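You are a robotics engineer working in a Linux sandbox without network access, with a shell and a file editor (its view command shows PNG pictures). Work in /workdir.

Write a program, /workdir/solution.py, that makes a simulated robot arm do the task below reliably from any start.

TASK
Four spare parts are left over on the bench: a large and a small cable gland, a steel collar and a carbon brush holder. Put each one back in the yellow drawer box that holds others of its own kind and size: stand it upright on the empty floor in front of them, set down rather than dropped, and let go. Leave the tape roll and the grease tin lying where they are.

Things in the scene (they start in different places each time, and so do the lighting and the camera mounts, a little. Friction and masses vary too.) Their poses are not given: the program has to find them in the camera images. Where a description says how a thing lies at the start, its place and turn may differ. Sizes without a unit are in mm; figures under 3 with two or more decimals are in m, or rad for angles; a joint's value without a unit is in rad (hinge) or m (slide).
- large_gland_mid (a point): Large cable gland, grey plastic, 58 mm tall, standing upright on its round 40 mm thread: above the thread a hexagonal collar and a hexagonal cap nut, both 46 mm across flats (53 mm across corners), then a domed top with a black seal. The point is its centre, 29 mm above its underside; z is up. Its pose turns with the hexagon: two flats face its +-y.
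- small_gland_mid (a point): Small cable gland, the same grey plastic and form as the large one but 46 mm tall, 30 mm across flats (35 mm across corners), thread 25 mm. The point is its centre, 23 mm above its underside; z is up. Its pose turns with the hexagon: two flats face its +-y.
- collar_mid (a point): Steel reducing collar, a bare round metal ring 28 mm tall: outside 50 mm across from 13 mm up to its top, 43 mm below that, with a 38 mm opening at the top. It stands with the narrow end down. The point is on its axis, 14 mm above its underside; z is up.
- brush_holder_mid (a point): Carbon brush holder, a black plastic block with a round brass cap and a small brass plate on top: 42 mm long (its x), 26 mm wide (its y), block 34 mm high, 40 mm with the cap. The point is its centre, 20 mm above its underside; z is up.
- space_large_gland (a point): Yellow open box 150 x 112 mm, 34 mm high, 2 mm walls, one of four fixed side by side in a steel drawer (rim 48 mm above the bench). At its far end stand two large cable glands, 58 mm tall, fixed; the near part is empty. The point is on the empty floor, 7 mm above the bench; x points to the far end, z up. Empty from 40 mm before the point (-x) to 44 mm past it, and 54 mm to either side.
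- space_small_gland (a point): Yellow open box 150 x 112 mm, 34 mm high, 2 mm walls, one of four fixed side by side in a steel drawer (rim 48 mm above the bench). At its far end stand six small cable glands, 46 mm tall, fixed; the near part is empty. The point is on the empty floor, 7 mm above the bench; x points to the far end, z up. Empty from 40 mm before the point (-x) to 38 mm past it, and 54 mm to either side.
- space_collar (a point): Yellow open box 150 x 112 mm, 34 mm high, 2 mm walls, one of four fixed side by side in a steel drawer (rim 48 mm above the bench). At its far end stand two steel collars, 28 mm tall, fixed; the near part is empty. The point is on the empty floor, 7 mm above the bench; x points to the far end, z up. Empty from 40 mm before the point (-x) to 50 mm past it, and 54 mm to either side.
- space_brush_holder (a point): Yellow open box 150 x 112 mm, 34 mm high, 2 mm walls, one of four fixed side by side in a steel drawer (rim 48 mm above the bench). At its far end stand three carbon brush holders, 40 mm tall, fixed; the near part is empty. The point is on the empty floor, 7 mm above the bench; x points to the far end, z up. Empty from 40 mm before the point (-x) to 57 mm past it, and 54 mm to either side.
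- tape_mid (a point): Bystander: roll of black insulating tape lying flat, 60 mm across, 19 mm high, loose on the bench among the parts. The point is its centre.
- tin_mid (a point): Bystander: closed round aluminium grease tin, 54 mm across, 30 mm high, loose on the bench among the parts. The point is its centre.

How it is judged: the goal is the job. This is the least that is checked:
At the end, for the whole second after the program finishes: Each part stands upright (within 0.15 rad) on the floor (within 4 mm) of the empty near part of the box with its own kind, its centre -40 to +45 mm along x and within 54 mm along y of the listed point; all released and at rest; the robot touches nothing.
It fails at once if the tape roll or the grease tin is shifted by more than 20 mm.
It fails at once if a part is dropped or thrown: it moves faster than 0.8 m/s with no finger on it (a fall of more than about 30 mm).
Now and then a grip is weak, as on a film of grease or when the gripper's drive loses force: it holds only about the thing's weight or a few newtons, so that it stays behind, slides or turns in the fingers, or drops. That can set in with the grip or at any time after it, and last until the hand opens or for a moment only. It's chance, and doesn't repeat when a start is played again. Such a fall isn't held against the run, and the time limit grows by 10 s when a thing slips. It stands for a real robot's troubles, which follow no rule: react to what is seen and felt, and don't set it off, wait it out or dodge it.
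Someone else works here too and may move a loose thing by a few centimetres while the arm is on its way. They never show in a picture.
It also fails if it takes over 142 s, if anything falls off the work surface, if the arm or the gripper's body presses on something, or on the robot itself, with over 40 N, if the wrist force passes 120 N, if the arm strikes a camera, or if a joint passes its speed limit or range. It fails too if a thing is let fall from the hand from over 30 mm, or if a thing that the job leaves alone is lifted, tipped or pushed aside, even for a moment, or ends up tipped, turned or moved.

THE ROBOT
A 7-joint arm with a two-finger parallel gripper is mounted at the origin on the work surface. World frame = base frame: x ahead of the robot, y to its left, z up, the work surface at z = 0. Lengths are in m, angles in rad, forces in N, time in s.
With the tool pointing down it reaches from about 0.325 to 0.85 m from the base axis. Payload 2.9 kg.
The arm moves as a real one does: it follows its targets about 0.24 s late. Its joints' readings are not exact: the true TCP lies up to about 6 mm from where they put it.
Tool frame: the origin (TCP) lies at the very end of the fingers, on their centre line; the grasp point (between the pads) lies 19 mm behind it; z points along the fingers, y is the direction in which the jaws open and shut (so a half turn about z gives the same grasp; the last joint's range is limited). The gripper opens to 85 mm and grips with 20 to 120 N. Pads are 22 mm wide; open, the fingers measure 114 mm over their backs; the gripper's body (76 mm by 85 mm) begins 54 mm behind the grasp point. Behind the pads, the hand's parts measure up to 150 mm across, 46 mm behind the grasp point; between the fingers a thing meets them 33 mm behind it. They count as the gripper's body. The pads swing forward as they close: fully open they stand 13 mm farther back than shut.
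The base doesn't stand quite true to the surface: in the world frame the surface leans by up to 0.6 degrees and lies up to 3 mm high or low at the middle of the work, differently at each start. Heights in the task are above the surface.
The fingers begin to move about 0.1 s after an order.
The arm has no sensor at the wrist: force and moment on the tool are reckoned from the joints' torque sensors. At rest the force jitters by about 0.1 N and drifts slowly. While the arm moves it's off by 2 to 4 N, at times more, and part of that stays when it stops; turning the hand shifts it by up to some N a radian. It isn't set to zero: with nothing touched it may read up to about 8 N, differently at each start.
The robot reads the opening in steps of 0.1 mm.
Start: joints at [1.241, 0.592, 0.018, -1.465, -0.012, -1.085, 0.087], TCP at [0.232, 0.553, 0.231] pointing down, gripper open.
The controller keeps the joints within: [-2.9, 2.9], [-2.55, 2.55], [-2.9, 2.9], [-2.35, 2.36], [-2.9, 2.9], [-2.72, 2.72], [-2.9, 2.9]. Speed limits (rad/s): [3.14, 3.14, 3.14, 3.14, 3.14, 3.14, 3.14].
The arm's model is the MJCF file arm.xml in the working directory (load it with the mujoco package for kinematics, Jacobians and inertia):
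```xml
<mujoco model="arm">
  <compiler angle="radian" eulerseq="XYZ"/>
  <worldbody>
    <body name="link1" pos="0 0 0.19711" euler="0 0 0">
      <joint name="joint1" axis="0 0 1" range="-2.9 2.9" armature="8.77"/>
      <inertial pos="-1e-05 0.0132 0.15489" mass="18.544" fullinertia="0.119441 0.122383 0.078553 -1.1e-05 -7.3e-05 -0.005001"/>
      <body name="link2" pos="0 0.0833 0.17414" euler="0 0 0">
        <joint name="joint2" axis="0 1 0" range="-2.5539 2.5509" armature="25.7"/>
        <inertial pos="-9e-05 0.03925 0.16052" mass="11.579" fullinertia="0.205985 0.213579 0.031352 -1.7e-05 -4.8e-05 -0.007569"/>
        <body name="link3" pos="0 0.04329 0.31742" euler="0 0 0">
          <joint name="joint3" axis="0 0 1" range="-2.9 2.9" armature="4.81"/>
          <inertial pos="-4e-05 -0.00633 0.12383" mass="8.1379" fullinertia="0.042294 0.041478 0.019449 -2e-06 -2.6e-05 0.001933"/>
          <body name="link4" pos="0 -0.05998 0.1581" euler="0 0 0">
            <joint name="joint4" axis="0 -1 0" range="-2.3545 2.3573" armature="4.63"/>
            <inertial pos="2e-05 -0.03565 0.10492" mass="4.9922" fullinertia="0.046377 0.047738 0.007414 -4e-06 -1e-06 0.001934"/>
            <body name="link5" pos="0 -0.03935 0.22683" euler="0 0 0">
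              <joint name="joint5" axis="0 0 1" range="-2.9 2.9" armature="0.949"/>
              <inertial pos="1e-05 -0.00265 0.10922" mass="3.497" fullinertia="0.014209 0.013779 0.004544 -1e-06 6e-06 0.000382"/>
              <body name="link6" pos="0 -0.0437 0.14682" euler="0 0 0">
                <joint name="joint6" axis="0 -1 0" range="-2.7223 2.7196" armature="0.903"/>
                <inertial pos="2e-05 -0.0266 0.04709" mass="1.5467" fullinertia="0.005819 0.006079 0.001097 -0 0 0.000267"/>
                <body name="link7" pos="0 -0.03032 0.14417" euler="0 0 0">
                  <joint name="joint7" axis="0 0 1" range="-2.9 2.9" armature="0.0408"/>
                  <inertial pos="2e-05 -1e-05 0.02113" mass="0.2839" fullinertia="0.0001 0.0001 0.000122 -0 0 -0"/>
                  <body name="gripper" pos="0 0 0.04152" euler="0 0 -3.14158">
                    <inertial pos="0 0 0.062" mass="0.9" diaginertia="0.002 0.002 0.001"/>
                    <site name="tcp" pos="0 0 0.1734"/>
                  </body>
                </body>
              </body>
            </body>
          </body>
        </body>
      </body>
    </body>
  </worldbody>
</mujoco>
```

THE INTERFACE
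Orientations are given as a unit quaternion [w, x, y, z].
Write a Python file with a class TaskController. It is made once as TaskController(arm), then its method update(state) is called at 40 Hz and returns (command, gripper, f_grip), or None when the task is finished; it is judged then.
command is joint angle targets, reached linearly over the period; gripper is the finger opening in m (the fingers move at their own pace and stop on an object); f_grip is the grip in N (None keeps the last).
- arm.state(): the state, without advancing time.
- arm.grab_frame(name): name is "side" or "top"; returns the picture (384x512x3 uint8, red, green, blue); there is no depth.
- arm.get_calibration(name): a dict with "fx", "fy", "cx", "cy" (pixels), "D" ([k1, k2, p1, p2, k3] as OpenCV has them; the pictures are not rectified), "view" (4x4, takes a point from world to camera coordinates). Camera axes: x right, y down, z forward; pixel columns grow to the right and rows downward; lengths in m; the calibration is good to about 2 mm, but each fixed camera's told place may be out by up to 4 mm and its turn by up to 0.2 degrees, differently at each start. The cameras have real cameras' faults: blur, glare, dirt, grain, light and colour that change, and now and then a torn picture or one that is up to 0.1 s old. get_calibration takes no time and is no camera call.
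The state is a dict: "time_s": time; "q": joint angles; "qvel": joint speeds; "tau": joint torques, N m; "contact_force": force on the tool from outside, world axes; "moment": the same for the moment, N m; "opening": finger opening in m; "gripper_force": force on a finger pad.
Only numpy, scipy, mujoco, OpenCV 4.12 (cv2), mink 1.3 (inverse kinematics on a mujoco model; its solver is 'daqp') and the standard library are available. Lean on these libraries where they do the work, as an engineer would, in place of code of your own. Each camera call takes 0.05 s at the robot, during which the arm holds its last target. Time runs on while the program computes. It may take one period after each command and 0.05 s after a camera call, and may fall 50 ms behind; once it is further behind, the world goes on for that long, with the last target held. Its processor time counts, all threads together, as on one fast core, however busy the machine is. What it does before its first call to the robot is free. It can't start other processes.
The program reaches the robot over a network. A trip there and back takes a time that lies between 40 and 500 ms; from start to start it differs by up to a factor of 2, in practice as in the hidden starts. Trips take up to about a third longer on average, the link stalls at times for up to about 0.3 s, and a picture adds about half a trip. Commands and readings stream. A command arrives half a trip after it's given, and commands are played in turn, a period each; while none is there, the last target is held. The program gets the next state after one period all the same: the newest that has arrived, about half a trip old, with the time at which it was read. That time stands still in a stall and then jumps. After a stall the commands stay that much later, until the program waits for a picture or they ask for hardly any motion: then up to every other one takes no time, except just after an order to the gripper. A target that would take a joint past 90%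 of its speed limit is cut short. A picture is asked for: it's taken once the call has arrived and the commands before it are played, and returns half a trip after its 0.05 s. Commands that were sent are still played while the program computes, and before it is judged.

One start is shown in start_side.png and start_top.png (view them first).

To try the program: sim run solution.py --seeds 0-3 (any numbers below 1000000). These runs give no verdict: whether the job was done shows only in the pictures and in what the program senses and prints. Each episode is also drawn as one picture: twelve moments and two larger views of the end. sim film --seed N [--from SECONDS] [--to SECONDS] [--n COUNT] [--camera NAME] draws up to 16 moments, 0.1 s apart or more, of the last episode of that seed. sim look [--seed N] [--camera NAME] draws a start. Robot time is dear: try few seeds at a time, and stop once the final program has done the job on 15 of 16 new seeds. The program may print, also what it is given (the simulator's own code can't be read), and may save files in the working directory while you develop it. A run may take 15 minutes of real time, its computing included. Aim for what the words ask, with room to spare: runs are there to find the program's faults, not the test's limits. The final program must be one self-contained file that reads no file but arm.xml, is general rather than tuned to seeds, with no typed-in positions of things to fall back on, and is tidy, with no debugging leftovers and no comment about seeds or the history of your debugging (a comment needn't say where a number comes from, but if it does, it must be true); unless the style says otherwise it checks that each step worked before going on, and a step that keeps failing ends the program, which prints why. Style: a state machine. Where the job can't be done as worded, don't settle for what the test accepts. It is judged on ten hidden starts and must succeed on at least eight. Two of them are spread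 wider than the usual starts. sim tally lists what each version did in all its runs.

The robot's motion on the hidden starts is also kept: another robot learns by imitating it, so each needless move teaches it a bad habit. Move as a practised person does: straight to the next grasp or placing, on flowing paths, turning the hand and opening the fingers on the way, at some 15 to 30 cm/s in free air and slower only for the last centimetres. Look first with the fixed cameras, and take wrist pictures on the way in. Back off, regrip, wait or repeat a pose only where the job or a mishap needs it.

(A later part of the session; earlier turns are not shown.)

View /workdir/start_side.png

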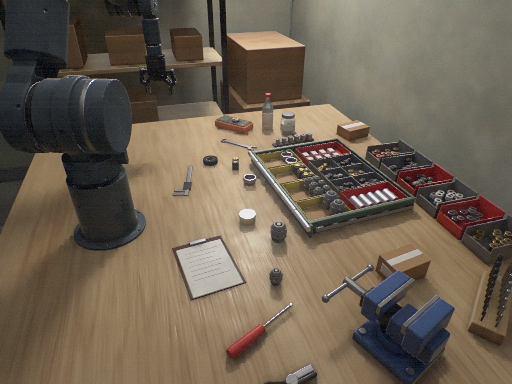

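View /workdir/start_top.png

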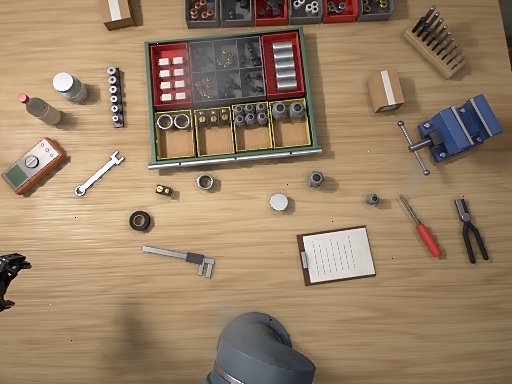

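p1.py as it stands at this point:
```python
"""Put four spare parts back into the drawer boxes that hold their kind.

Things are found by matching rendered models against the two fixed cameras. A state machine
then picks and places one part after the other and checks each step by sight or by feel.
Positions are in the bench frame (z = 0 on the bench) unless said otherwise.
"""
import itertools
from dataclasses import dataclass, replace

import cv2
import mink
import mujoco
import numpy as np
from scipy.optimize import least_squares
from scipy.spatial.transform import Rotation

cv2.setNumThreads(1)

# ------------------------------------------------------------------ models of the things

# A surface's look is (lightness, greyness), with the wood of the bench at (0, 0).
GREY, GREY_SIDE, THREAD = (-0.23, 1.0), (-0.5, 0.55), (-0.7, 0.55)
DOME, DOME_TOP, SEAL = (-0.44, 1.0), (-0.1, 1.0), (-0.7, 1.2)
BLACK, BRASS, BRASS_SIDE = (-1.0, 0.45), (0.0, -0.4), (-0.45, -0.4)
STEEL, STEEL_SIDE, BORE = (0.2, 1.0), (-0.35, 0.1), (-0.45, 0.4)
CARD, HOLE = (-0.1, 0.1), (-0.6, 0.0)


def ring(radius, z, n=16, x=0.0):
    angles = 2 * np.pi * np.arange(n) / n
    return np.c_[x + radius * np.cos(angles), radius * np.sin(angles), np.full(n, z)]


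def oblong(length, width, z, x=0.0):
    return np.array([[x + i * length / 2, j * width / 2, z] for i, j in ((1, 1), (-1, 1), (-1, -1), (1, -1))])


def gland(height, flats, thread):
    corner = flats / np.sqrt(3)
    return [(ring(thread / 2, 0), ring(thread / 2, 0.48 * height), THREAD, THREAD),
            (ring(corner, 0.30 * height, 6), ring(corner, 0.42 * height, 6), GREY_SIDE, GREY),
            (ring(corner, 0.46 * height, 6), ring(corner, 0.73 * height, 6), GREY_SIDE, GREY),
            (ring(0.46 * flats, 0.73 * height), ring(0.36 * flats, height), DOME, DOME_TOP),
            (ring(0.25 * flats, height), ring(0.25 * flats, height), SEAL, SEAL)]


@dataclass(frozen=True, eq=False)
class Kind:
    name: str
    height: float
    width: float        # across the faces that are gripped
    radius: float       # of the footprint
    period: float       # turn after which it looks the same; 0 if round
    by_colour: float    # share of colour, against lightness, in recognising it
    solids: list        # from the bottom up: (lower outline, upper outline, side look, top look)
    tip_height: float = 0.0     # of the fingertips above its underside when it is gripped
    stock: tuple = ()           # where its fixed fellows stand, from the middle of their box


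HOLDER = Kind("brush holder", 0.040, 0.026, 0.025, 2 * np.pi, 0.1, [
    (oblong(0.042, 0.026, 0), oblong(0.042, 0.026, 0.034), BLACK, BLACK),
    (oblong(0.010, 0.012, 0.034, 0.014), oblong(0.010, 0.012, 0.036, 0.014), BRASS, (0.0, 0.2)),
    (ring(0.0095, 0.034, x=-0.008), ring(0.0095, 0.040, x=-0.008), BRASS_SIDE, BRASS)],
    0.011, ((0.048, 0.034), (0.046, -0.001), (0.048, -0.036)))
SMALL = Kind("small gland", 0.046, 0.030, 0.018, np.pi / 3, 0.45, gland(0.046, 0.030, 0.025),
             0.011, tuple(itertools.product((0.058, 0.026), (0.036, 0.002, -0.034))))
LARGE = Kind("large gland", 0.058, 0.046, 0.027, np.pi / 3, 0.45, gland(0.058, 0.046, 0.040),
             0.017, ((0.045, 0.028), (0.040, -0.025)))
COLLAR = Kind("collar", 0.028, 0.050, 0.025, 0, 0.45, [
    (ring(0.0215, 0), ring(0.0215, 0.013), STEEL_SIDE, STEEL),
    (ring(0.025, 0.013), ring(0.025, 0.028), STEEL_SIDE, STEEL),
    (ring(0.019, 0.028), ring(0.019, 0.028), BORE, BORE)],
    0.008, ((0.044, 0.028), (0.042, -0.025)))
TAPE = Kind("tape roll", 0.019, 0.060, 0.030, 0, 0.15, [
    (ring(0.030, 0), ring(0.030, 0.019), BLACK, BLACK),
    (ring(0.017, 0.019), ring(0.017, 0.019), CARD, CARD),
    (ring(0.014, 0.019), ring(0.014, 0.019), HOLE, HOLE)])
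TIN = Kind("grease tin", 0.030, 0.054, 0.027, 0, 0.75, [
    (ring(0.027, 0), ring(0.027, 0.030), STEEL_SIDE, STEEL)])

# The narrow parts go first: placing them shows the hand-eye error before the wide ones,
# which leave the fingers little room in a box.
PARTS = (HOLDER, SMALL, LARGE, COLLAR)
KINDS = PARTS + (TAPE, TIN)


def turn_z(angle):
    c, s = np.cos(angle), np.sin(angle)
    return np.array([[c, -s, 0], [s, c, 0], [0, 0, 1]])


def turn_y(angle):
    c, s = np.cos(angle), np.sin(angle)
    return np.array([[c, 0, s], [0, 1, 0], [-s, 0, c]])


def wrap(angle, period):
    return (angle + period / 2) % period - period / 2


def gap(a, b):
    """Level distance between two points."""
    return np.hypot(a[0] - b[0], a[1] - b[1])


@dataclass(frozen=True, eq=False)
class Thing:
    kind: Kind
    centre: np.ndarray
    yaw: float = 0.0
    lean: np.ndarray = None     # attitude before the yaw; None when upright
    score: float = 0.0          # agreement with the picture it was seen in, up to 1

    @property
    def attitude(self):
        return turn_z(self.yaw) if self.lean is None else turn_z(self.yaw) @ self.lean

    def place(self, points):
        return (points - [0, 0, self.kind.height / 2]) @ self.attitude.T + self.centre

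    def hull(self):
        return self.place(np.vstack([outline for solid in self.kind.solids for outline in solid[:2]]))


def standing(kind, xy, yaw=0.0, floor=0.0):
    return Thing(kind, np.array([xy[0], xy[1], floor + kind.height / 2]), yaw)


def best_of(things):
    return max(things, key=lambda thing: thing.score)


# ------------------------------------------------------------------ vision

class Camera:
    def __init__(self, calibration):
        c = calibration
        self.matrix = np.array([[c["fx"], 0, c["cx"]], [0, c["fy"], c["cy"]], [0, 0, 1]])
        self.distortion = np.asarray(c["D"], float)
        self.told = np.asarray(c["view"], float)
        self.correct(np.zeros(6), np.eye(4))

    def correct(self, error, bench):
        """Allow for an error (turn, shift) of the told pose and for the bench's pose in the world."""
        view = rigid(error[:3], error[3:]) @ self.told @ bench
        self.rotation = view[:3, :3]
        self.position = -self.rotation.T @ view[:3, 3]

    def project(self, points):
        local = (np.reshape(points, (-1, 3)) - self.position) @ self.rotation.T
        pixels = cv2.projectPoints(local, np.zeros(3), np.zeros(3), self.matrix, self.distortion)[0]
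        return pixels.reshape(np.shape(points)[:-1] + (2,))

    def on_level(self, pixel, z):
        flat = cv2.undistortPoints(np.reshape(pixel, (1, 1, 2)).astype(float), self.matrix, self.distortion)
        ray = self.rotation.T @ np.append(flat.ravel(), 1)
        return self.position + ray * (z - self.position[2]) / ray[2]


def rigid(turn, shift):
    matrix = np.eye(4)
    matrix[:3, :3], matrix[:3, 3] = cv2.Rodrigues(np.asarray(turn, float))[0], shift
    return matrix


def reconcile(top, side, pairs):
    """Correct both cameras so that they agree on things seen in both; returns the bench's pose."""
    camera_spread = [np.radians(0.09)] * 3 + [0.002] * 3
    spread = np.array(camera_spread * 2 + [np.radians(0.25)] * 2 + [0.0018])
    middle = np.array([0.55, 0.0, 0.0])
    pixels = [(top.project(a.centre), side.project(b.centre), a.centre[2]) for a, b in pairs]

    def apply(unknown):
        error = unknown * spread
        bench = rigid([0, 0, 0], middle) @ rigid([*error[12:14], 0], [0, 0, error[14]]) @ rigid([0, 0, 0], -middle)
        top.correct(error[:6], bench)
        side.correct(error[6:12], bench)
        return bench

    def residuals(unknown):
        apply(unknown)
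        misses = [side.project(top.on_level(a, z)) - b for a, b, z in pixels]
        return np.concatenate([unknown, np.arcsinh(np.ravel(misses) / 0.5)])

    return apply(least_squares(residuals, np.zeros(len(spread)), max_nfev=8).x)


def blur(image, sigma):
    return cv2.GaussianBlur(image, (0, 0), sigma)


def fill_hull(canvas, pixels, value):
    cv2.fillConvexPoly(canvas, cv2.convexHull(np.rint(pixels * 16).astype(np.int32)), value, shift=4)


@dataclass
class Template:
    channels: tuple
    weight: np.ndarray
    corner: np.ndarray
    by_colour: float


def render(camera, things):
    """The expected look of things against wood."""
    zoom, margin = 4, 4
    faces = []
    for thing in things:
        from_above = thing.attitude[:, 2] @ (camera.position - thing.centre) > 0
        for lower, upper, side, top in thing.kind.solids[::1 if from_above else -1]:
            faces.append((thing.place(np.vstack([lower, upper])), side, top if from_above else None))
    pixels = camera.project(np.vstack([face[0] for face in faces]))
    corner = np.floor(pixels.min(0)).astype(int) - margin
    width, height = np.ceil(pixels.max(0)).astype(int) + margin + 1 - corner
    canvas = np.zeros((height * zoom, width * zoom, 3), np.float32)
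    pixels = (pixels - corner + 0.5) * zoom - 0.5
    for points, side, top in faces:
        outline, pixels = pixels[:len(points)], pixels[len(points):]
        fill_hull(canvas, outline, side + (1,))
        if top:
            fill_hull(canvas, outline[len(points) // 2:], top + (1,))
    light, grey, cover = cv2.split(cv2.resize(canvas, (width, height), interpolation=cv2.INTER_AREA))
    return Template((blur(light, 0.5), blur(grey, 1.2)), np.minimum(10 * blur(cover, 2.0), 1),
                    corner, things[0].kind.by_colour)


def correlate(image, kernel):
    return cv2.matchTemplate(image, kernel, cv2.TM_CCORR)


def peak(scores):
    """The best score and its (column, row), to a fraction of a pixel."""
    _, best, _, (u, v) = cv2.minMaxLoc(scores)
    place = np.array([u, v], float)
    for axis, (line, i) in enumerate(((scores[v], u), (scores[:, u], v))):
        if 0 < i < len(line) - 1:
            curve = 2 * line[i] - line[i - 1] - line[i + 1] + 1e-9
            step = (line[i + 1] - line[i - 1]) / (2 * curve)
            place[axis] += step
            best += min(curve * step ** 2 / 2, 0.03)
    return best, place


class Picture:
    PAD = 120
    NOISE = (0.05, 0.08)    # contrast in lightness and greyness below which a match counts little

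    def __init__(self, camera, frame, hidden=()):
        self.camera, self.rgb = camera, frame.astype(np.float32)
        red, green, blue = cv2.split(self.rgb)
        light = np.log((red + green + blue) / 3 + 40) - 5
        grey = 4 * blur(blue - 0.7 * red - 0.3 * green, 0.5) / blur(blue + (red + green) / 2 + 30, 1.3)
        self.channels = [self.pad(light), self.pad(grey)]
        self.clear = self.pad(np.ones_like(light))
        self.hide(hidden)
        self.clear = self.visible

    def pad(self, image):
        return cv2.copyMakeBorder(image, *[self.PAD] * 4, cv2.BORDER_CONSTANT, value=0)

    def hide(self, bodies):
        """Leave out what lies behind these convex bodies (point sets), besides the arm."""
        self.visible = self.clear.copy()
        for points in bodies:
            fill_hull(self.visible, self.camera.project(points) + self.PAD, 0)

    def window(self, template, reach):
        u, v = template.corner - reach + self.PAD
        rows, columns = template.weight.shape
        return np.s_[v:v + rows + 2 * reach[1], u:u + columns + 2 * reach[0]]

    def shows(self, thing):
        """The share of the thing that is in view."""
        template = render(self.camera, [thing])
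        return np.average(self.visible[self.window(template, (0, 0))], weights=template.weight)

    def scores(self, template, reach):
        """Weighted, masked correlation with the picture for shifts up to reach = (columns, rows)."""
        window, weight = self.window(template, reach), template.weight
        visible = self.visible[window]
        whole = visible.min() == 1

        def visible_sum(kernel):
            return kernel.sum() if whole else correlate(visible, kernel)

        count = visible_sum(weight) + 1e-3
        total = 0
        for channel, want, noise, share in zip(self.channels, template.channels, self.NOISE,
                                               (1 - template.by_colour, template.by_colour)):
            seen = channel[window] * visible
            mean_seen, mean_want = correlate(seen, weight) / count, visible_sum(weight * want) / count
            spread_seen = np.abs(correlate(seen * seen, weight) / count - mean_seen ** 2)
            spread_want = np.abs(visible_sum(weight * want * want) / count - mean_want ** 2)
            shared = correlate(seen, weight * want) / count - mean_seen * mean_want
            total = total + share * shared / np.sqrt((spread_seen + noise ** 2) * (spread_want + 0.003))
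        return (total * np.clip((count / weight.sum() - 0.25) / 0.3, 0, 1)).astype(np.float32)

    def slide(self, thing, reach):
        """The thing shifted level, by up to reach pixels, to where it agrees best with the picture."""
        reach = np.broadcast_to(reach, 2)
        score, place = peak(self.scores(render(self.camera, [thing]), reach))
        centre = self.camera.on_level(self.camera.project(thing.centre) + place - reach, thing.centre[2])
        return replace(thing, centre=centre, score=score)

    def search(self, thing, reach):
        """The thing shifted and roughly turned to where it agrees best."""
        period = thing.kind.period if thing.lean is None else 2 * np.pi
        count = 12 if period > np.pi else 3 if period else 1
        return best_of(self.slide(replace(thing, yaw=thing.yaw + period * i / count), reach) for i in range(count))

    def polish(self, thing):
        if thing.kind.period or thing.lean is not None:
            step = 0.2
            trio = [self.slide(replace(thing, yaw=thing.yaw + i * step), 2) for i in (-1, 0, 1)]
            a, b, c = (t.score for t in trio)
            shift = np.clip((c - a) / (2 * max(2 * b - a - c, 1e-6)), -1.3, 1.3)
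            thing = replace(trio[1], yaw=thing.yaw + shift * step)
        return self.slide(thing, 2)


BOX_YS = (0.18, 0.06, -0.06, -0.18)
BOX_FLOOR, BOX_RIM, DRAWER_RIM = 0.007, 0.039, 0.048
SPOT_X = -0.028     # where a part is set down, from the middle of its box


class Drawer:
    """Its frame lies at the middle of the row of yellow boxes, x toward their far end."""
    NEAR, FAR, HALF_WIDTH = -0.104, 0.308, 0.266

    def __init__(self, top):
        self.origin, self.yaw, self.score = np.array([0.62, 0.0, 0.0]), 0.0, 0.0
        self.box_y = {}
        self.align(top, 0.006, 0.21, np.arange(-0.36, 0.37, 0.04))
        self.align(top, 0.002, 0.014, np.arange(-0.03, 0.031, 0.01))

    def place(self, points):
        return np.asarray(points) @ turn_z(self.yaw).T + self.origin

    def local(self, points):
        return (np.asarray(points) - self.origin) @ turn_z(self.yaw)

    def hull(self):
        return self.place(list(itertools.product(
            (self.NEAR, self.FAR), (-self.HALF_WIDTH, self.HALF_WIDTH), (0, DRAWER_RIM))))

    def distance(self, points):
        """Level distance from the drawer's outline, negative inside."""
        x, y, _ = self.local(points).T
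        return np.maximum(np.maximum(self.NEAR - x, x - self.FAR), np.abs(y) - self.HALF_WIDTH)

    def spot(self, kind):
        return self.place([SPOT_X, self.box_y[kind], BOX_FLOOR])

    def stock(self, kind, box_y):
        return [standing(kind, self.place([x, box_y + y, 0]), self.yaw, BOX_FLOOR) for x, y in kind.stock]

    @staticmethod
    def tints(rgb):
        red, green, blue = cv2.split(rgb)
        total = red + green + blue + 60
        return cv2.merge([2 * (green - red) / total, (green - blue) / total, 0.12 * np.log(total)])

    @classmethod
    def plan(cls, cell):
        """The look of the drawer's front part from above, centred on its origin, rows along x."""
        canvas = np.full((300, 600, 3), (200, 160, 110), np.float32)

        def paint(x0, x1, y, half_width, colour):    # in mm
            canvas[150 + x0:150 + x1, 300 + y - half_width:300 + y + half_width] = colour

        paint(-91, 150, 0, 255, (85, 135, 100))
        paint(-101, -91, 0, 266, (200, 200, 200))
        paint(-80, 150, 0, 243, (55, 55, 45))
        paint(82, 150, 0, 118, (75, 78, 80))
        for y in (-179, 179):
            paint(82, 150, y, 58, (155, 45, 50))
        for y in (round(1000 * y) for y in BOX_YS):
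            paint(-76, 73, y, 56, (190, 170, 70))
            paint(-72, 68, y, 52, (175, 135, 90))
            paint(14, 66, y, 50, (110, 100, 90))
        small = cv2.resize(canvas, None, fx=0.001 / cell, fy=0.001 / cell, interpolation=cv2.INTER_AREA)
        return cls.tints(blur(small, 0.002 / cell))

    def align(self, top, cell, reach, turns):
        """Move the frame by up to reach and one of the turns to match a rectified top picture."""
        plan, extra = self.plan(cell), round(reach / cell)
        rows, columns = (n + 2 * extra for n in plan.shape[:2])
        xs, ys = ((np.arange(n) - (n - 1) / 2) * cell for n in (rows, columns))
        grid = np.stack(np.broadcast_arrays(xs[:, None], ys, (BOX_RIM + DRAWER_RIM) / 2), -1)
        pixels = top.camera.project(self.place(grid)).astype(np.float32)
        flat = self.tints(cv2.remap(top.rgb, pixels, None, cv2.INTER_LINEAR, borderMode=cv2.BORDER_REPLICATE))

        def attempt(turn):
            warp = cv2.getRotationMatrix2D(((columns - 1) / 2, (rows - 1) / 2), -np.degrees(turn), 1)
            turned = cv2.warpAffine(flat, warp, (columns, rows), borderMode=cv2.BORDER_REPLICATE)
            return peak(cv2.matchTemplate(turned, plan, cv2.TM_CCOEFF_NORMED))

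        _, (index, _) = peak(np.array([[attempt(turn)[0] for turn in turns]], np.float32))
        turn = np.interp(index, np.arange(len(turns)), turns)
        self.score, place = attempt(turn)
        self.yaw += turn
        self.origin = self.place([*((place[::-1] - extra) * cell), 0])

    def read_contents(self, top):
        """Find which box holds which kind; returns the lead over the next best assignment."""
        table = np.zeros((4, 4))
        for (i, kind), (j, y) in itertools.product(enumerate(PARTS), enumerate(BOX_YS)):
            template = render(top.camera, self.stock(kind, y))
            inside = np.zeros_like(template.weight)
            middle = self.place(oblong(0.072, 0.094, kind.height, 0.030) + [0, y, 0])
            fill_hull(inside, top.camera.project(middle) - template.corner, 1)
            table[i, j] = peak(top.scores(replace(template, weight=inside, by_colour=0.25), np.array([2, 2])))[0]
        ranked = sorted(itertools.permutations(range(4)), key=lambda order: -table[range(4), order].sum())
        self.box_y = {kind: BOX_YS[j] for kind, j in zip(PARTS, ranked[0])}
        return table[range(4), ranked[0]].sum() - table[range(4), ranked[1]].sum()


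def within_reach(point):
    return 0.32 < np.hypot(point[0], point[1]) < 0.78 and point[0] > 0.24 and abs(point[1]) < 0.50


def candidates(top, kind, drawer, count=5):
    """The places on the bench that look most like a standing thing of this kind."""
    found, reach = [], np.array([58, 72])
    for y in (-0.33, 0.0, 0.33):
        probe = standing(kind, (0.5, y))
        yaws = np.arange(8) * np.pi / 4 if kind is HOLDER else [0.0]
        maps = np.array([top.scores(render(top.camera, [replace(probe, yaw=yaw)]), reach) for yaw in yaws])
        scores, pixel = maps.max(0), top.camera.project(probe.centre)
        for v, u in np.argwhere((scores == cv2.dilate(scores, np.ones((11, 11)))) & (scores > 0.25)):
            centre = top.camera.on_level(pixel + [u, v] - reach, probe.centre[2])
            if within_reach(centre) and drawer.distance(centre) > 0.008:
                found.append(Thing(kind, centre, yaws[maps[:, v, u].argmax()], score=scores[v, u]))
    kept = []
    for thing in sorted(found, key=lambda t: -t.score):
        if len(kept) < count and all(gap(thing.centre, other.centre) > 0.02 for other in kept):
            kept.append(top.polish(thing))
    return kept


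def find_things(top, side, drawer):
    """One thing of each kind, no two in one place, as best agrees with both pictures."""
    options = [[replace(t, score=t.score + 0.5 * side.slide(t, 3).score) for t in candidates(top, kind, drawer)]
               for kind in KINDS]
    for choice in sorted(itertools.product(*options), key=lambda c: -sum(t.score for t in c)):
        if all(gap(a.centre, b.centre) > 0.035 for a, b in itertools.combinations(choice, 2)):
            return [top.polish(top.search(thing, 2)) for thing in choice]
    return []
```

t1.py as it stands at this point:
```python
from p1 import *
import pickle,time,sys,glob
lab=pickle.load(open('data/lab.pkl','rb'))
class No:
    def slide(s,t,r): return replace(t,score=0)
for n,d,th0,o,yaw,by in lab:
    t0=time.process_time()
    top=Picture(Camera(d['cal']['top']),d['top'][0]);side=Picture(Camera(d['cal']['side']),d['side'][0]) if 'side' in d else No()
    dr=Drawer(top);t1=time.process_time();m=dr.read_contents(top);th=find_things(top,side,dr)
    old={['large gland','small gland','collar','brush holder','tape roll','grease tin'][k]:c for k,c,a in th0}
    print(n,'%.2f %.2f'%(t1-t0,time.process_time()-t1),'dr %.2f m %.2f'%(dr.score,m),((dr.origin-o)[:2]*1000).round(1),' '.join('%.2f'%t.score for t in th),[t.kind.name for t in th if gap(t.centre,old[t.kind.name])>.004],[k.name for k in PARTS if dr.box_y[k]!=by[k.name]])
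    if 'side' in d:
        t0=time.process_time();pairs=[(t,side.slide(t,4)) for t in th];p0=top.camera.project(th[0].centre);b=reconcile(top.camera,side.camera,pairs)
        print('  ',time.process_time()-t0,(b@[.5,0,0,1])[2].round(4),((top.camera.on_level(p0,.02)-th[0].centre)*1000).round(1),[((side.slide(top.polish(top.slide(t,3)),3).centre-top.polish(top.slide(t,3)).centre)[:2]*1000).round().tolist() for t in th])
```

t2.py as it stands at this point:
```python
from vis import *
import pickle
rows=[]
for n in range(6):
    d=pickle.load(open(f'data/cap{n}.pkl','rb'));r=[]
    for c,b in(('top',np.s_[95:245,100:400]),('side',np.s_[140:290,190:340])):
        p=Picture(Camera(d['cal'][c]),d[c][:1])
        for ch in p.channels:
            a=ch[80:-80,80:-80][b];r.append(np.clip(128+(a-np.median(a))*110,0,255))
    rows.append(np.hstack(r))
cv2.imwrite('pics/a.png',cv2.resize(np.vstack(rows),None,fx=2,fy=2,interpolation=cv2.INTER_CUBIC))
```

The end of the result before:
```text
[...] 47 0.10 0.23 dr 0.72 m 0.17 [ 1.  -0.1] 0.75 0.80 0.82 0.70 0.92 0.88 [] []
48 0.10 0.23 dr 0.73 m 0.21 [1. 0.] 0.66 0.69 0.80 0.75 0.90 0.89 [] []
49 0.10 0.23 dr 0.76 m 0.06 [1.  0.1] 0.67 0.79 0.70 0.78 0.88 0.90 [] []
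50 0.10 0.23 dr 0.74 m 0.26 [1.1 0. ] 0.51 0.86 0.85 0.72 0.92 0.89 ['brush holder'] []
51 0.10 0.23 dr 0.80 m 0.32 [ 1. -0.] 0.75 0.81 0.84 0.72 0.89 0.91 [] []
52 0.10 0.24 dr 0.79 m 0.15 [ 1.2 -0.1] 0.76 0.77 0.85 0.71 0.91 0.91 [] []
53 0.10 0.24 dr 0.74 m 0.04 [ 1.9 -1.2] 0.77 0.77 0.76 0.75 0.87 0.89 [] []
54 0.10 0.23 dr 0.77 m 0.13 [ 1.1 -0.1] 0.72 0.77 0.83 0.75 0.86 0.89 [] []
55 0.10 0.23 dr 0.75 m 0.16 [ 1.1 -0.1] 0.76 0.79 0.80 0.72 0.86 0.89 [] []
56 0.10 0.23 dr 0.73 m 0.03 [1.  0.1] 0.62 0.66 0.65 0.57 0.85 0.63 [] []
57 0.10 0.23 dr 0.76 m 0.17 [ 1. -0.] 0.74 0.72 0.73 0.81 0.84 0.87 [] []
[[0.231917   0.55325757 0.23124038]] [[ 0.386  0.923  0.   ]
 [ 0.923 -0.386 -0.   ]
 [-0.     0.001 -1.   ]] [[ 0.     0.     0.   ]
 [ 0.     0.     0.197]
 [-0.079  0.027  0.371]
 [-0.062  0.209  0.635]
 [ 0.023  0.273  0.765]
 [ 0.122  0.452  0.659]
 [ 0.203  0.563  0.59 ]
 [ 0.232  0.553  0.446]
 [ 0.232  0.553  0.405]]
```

```bash
cd /workdir; python3 - <<'E'
s=open('p1.py').read()
s=s.replace('''def render(camera, things):
    """The expected look of things against wood."""''','''def render(camera, things, shade=0.0):
    """The expected look of things against wood of the given lightness."""''')
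s=s.replace("    pixels = (pixels - corner + 0.5)","    canvas[..., 0] = shade\n    pixels = (pixels - corner + 0.5)")
s=s.replace("self.stock(kind, y))\n","self.stock(kind, y), shade=SH)\n").replace("by_colour=0.25","by_colour=BC")
s+="SH=-.7;BC=.25\n"
open('p1.py','w').write(s)
E
cat > t5.py <<'E'
import p1
from p1 import *
import pickle
lab=pickle.load(open('data/lab.pkl','rb'))
P=[(n,Picture(Camera(d['cal']['top']),d['top'][0]),d) for n,d,*_ in lab];D=[Drawer(p) for n,p,d in P]
ref=None
for sh,bc in((-.6,.25),(-.4,.25),(-.8,.25),(-.6,0.1),(-.6,.4)):
    p1.SH,p1.BC=sh,bc
    m=[dr.read_contents(p) for (n,p,d),dr in zip(P,D)];o=[dict(dr.box_y) for dr in D];ref=ref or o
    print(sh,bc,np.sort(m)[:6].round(2),np.median(m).round(2),[P[i][0] for i in range(54) if o[i]!=ref[i]])
ims=[]
for (n,p,d),dr,r in zip(P,D,ref):
    row=[]
    for k in PARTS:
        a=np.arange(.06,-.06,-.0012);X,Y=np.meshgrid(a[:70]+.02,a+r[k],indexing='ij')
        row.append(cv2.remap(p.rgb,p.camera.project(dr.place(np.stack([X,Y,0*X+.04],-1))).astype(np.float32),None,cv2.INTER_CUBIC))
    ims.append(np.hstack(row))
ims+=[ims[0]*0]*2
A=np.vstack([np.hstack(ims[i:i+4]) for i in range(0,56,4)])
row=[]
for n,p,d in P:
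  if n in(14,26,38,50,21,37,56):
    class No:
        def slide(s,t,r): return replace(t,score=0)
    t=find_things(p,No(),Drawer(p))[2 if n==37 else 0];c=np.rint(p.camera.project(t.centre)).astype(int)-14
    im=cv2.resize(p.rgb[c[1]:c[1]+28,c[0]:c[0]+28],None,fx=8,fy=8,interpolation=cv2.INTER_CUBIC)
    for s in t.kind.solids: cv2.polylines(im,[((p.camera.project(t.place(s[1]))-c+.5)*8).astype(np.int32)],True,(0,255,0))
    row.append(im)
B=np.hstack(row);B=np.pad(B,((0,0),(0,A.shape[1]-B.shape[1]),(0,0)))
cv2.imwrite('pics/a.png',np.clip(np.vstack([A,B]),0,255).astype(np.uint8)[...,::-1])
E
python3 t5.py
```

View /workdir/pics/a.png

```text
-0.6 0.25 [0.27 0.36 0.36 0.36 0.37 0.38] 0.44 []
-0.4 0.25 [0.29 0.38 0.41 0.42 0.42 0.42] 0.5 []
-0.8 0.25 [0.22 0.27 0.28 0.28 0.28 0.29] 0.36 []
-0.6 0.1 [0.29 0.39 0.4  0.4  0.4  0.4 ] 0.48 []
-0.6 0.4 [0.25 0.32 0.32 0.33 0.34 0.34] 0.39 []
```

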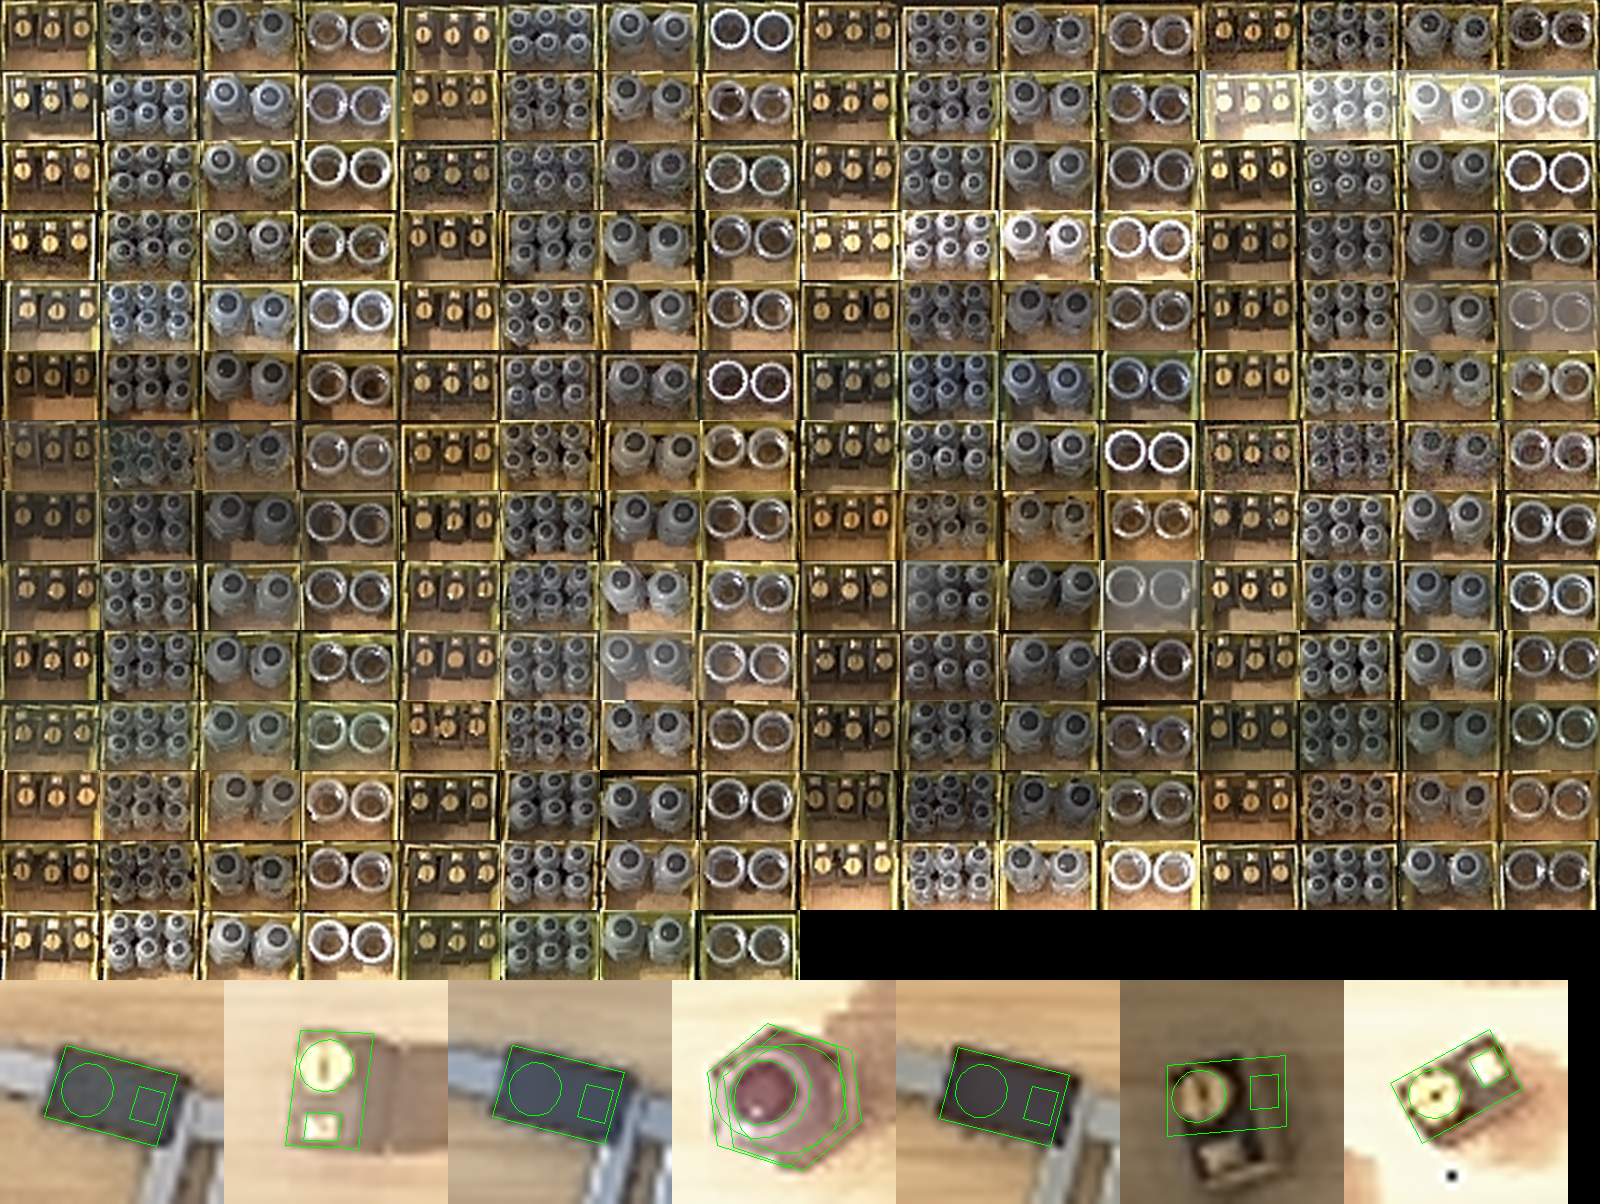

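```bash
cd /workdir; python3 - <<'E'
s=open('p1.py').read()
s=s.replace("shade=SH","shade=-0.45").replace("by_colour=BC","by_colour=0.15").replace("SH=-.7;BC=.25\n","HALO=1\n")
s=s.replace("np.minimum(10 * blur(cover, 2.0), 1),","np.maximum(HALO*np.minimum(10 * blur(cover, 2.0), 1),cover),")
open('p1.py','w').write(s)
E
cat > t5.py <<'E'
import p1,sys
from p1 import *
import pickle
lab=pickle.load(open('data/lab.pkl','rb'))
P=[(n,Picture(Camera(d['cal']['top']),d['top'][0]),th) for n,d,th,*_ in lab];D=[Drawer(p) for n,p,d in P]
p1.HALO=float(sys.argv[1]);out=''
idx={0:3,1:1,2:0,3:2,4:4,5:5}
for i,K in list(enumerate(KINDS))+[(0,'b')]:
    if K=='b':
        K=HOLDER;S=K.solids;S[1]=S[1][:3]+((.35,.2),);S[2]=S[2][:3]+((.35,-.4),)
    R=[]
    for (n,p,th),dr in zip(P,D):
        c=th[idx[i]][1];cs=candidates(p,K,dr);tr=p.polish(p.search(standing(K,c),2))
        oth=[x[1] for x in th]
        R.append((tr.score,max([0]+[t.score for t in cs if min(gap(t.centre,o) for o in oth)>.03]),max([0]+[t.score for t in cs if gap(t.centre,c)>.02]),min(gap(t.centre,c) for t in cs)))
    R=np.array(R);m=R[:,0]-R[:,1];o=np.argsort(m)[:3]
    out+=f"{p1.HALO} {K.name} true {np.median(R[:,0]):.2f} min {R[:,0].min():.2f} clutter margins {m[o].round(2)} {[P[j][0] for j in o]} any {np.sort(R[:,0]-R[:,2])[:3].round(2)} miss {(R[:,3]>.005).sum()}\n"
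print(out)
E
for h in 1 0.5 0.25 0.12; do OMP_NUM_THREADS=1 python3 t5.py $h & done; wait
```

```text
0.25 brush holder true 0.72 min 0.58 clutter margins [0.14 0.15 0.15] [27, 56, 49] any [0.14 0.14 0.15] miss 8
0.25 small gland true 0.78 min 0.64 clutter margins [0.11 0.12 0.13] [56, 26, 18] any [0.07 0.1  0.11] miss 0
0.25 large gland true 0.78 min 0.52 clutter margins [0.14 0.23 0.25] [37, 56, 18] any [-0.08  0.1   0.11] miss 0
0.25 collar true 0.72 min 0.64 clutter margins [0.31 0.32 0.32] [45, 22, 'c0'] any [0.15 0.18 0.18] miss 0
0.25 tape roll true 0.84 min 0.69 clutter margins [0.43 0.48 0.49] [23, 41, 39] any [0.43 0.45 0.48] miss 0
0.25 grease tin true 0.88 min 0.67 clutter margins [0.13 0.2  0.2 ] [56, 37, 11] any [0.13 0.2  0.2 ] miss 0
0.25 brush holder true 0.71 min 0.51 clutter margins [0.01 0.07 0.1 ] [49, 44, 56] any [0.01 0.07 0.1 ] miss 12

1.0 brush holder true 0.73 min 0.57 clutter margins [-0.03 -0.02 -0.02] [14, 38, 26] any [-0.03 -0.02 -0.02] miss 1
1.0 small gland true 0.78 min 0.58 clutter margins [0.11 0.12 0.13] [18, 56, 26] any [0.07 0.07 0.08] miss 0
1.0 large gland true 0.79 min 0.51 clutter margins [0.09 0.16 0.16] [37, 56, 18] any [-0.11  0.07  0.08] miss 0
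1.0 collar true 0.73 min 0.57 clutter margins [0.2  0.25 0.26] [56, 22, 28] any [0.07 0.07 0.07] miss 0
1.0 tape roll true 0.87 min 0.71 clutter margins [0.36 0.38 0.38] [18, 23, 38] any [0.29 0.29 0.34] miss 0
1.0 grease tin true 0.88 min 0.63 clutter margins [0.15 0.25 0.26] [56, 11, 18] any [0.15 0.18 0.2 ] miss 0
1.0 brush holder true 0.70 min 0.59 clutter margins [0.15 0.17 0.18] [38, 14, 27] any [0.14 0.14 0.15] miss 4

0.12 brush holder true 0.71 min 0.52 clutter margins [0.01 0.08 0.08] [49, 44, 25] any [0.01 0.02 0.08] miss 13
0.12 small gland true 0.75 min 0.64 clutter margins [0.15 0.15 0.16] [32, 17, 26] any [0.1  0.11 0.12] miss 0
0.12 large gland true 0.76 min 0.51 clutter margins [0.16 0.26 0.27] [37, 18, 42] any [-0.09  0.09  0.11] miss 0
0.12 collar true 0.70 min 0.63 clutter margins [0.31 0.32 0.33] ['c0', 22, 45] any [0.19 0.24 0.24] miss 0
0.12 tape roll true 0.82 min 0.65 clutter margins [0.45 0.48 0.49] [23, 25, 38] any [0.45 0.48 0.49] miss 0
0.12 grease tin true 0.87 min 0.66 clutter margins [0.11 0.14 0.17] [56, 37, 11] any [0.11 0.14 0.17] miss 0
0.12 brush holder true 0.70 min 0.48 clutter margins [-0.03  0.01  0.07] [49, 44, 56] any [-0.03 -0.    0.01] miss 13

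0.5 brush holder true 0.73 min 0.59 clutter margins [0.06 0.07 0.12] [38, 14, 27] any [0.06 0.07 0.1 ] miss 4
0.5 small gland true 0.79 min 0.62 clutter margins [0.1  0.11 0.12] [56, 18, 26] any [0.06 0.08 0.08] miss 0
0.5 large gland true 0.79 min 0.52 clutter margins [0.12 0.19 0.2 ] [37, 56, 18] any [-0.09  0.09  0.1 ] miss 0
0.5 collar true 0.74 min 0.60 clutter margins [0.26 0.28 0.28] [56, 22, 45] any [0.12 0.12 0.13] miss 0
0.5 tape roll true 0.86 min 0.71 clutter margins [0.42 0.43 0.44] [23, 41, 18] any [0.37 0.37 0.41] miss 0
0.5 grease tin true 0.89 min 0.66 clutter margins [0.14 0.23 0.25] [56, 11, 37] any [0.14 0.2  0.22] miss 0
0.5 brush holder true 0.71 min 0.60 clutter margins [0.14 0.14 0.14] [27, 44, 56] any [0.14 0.14 0.14] miss 7
```

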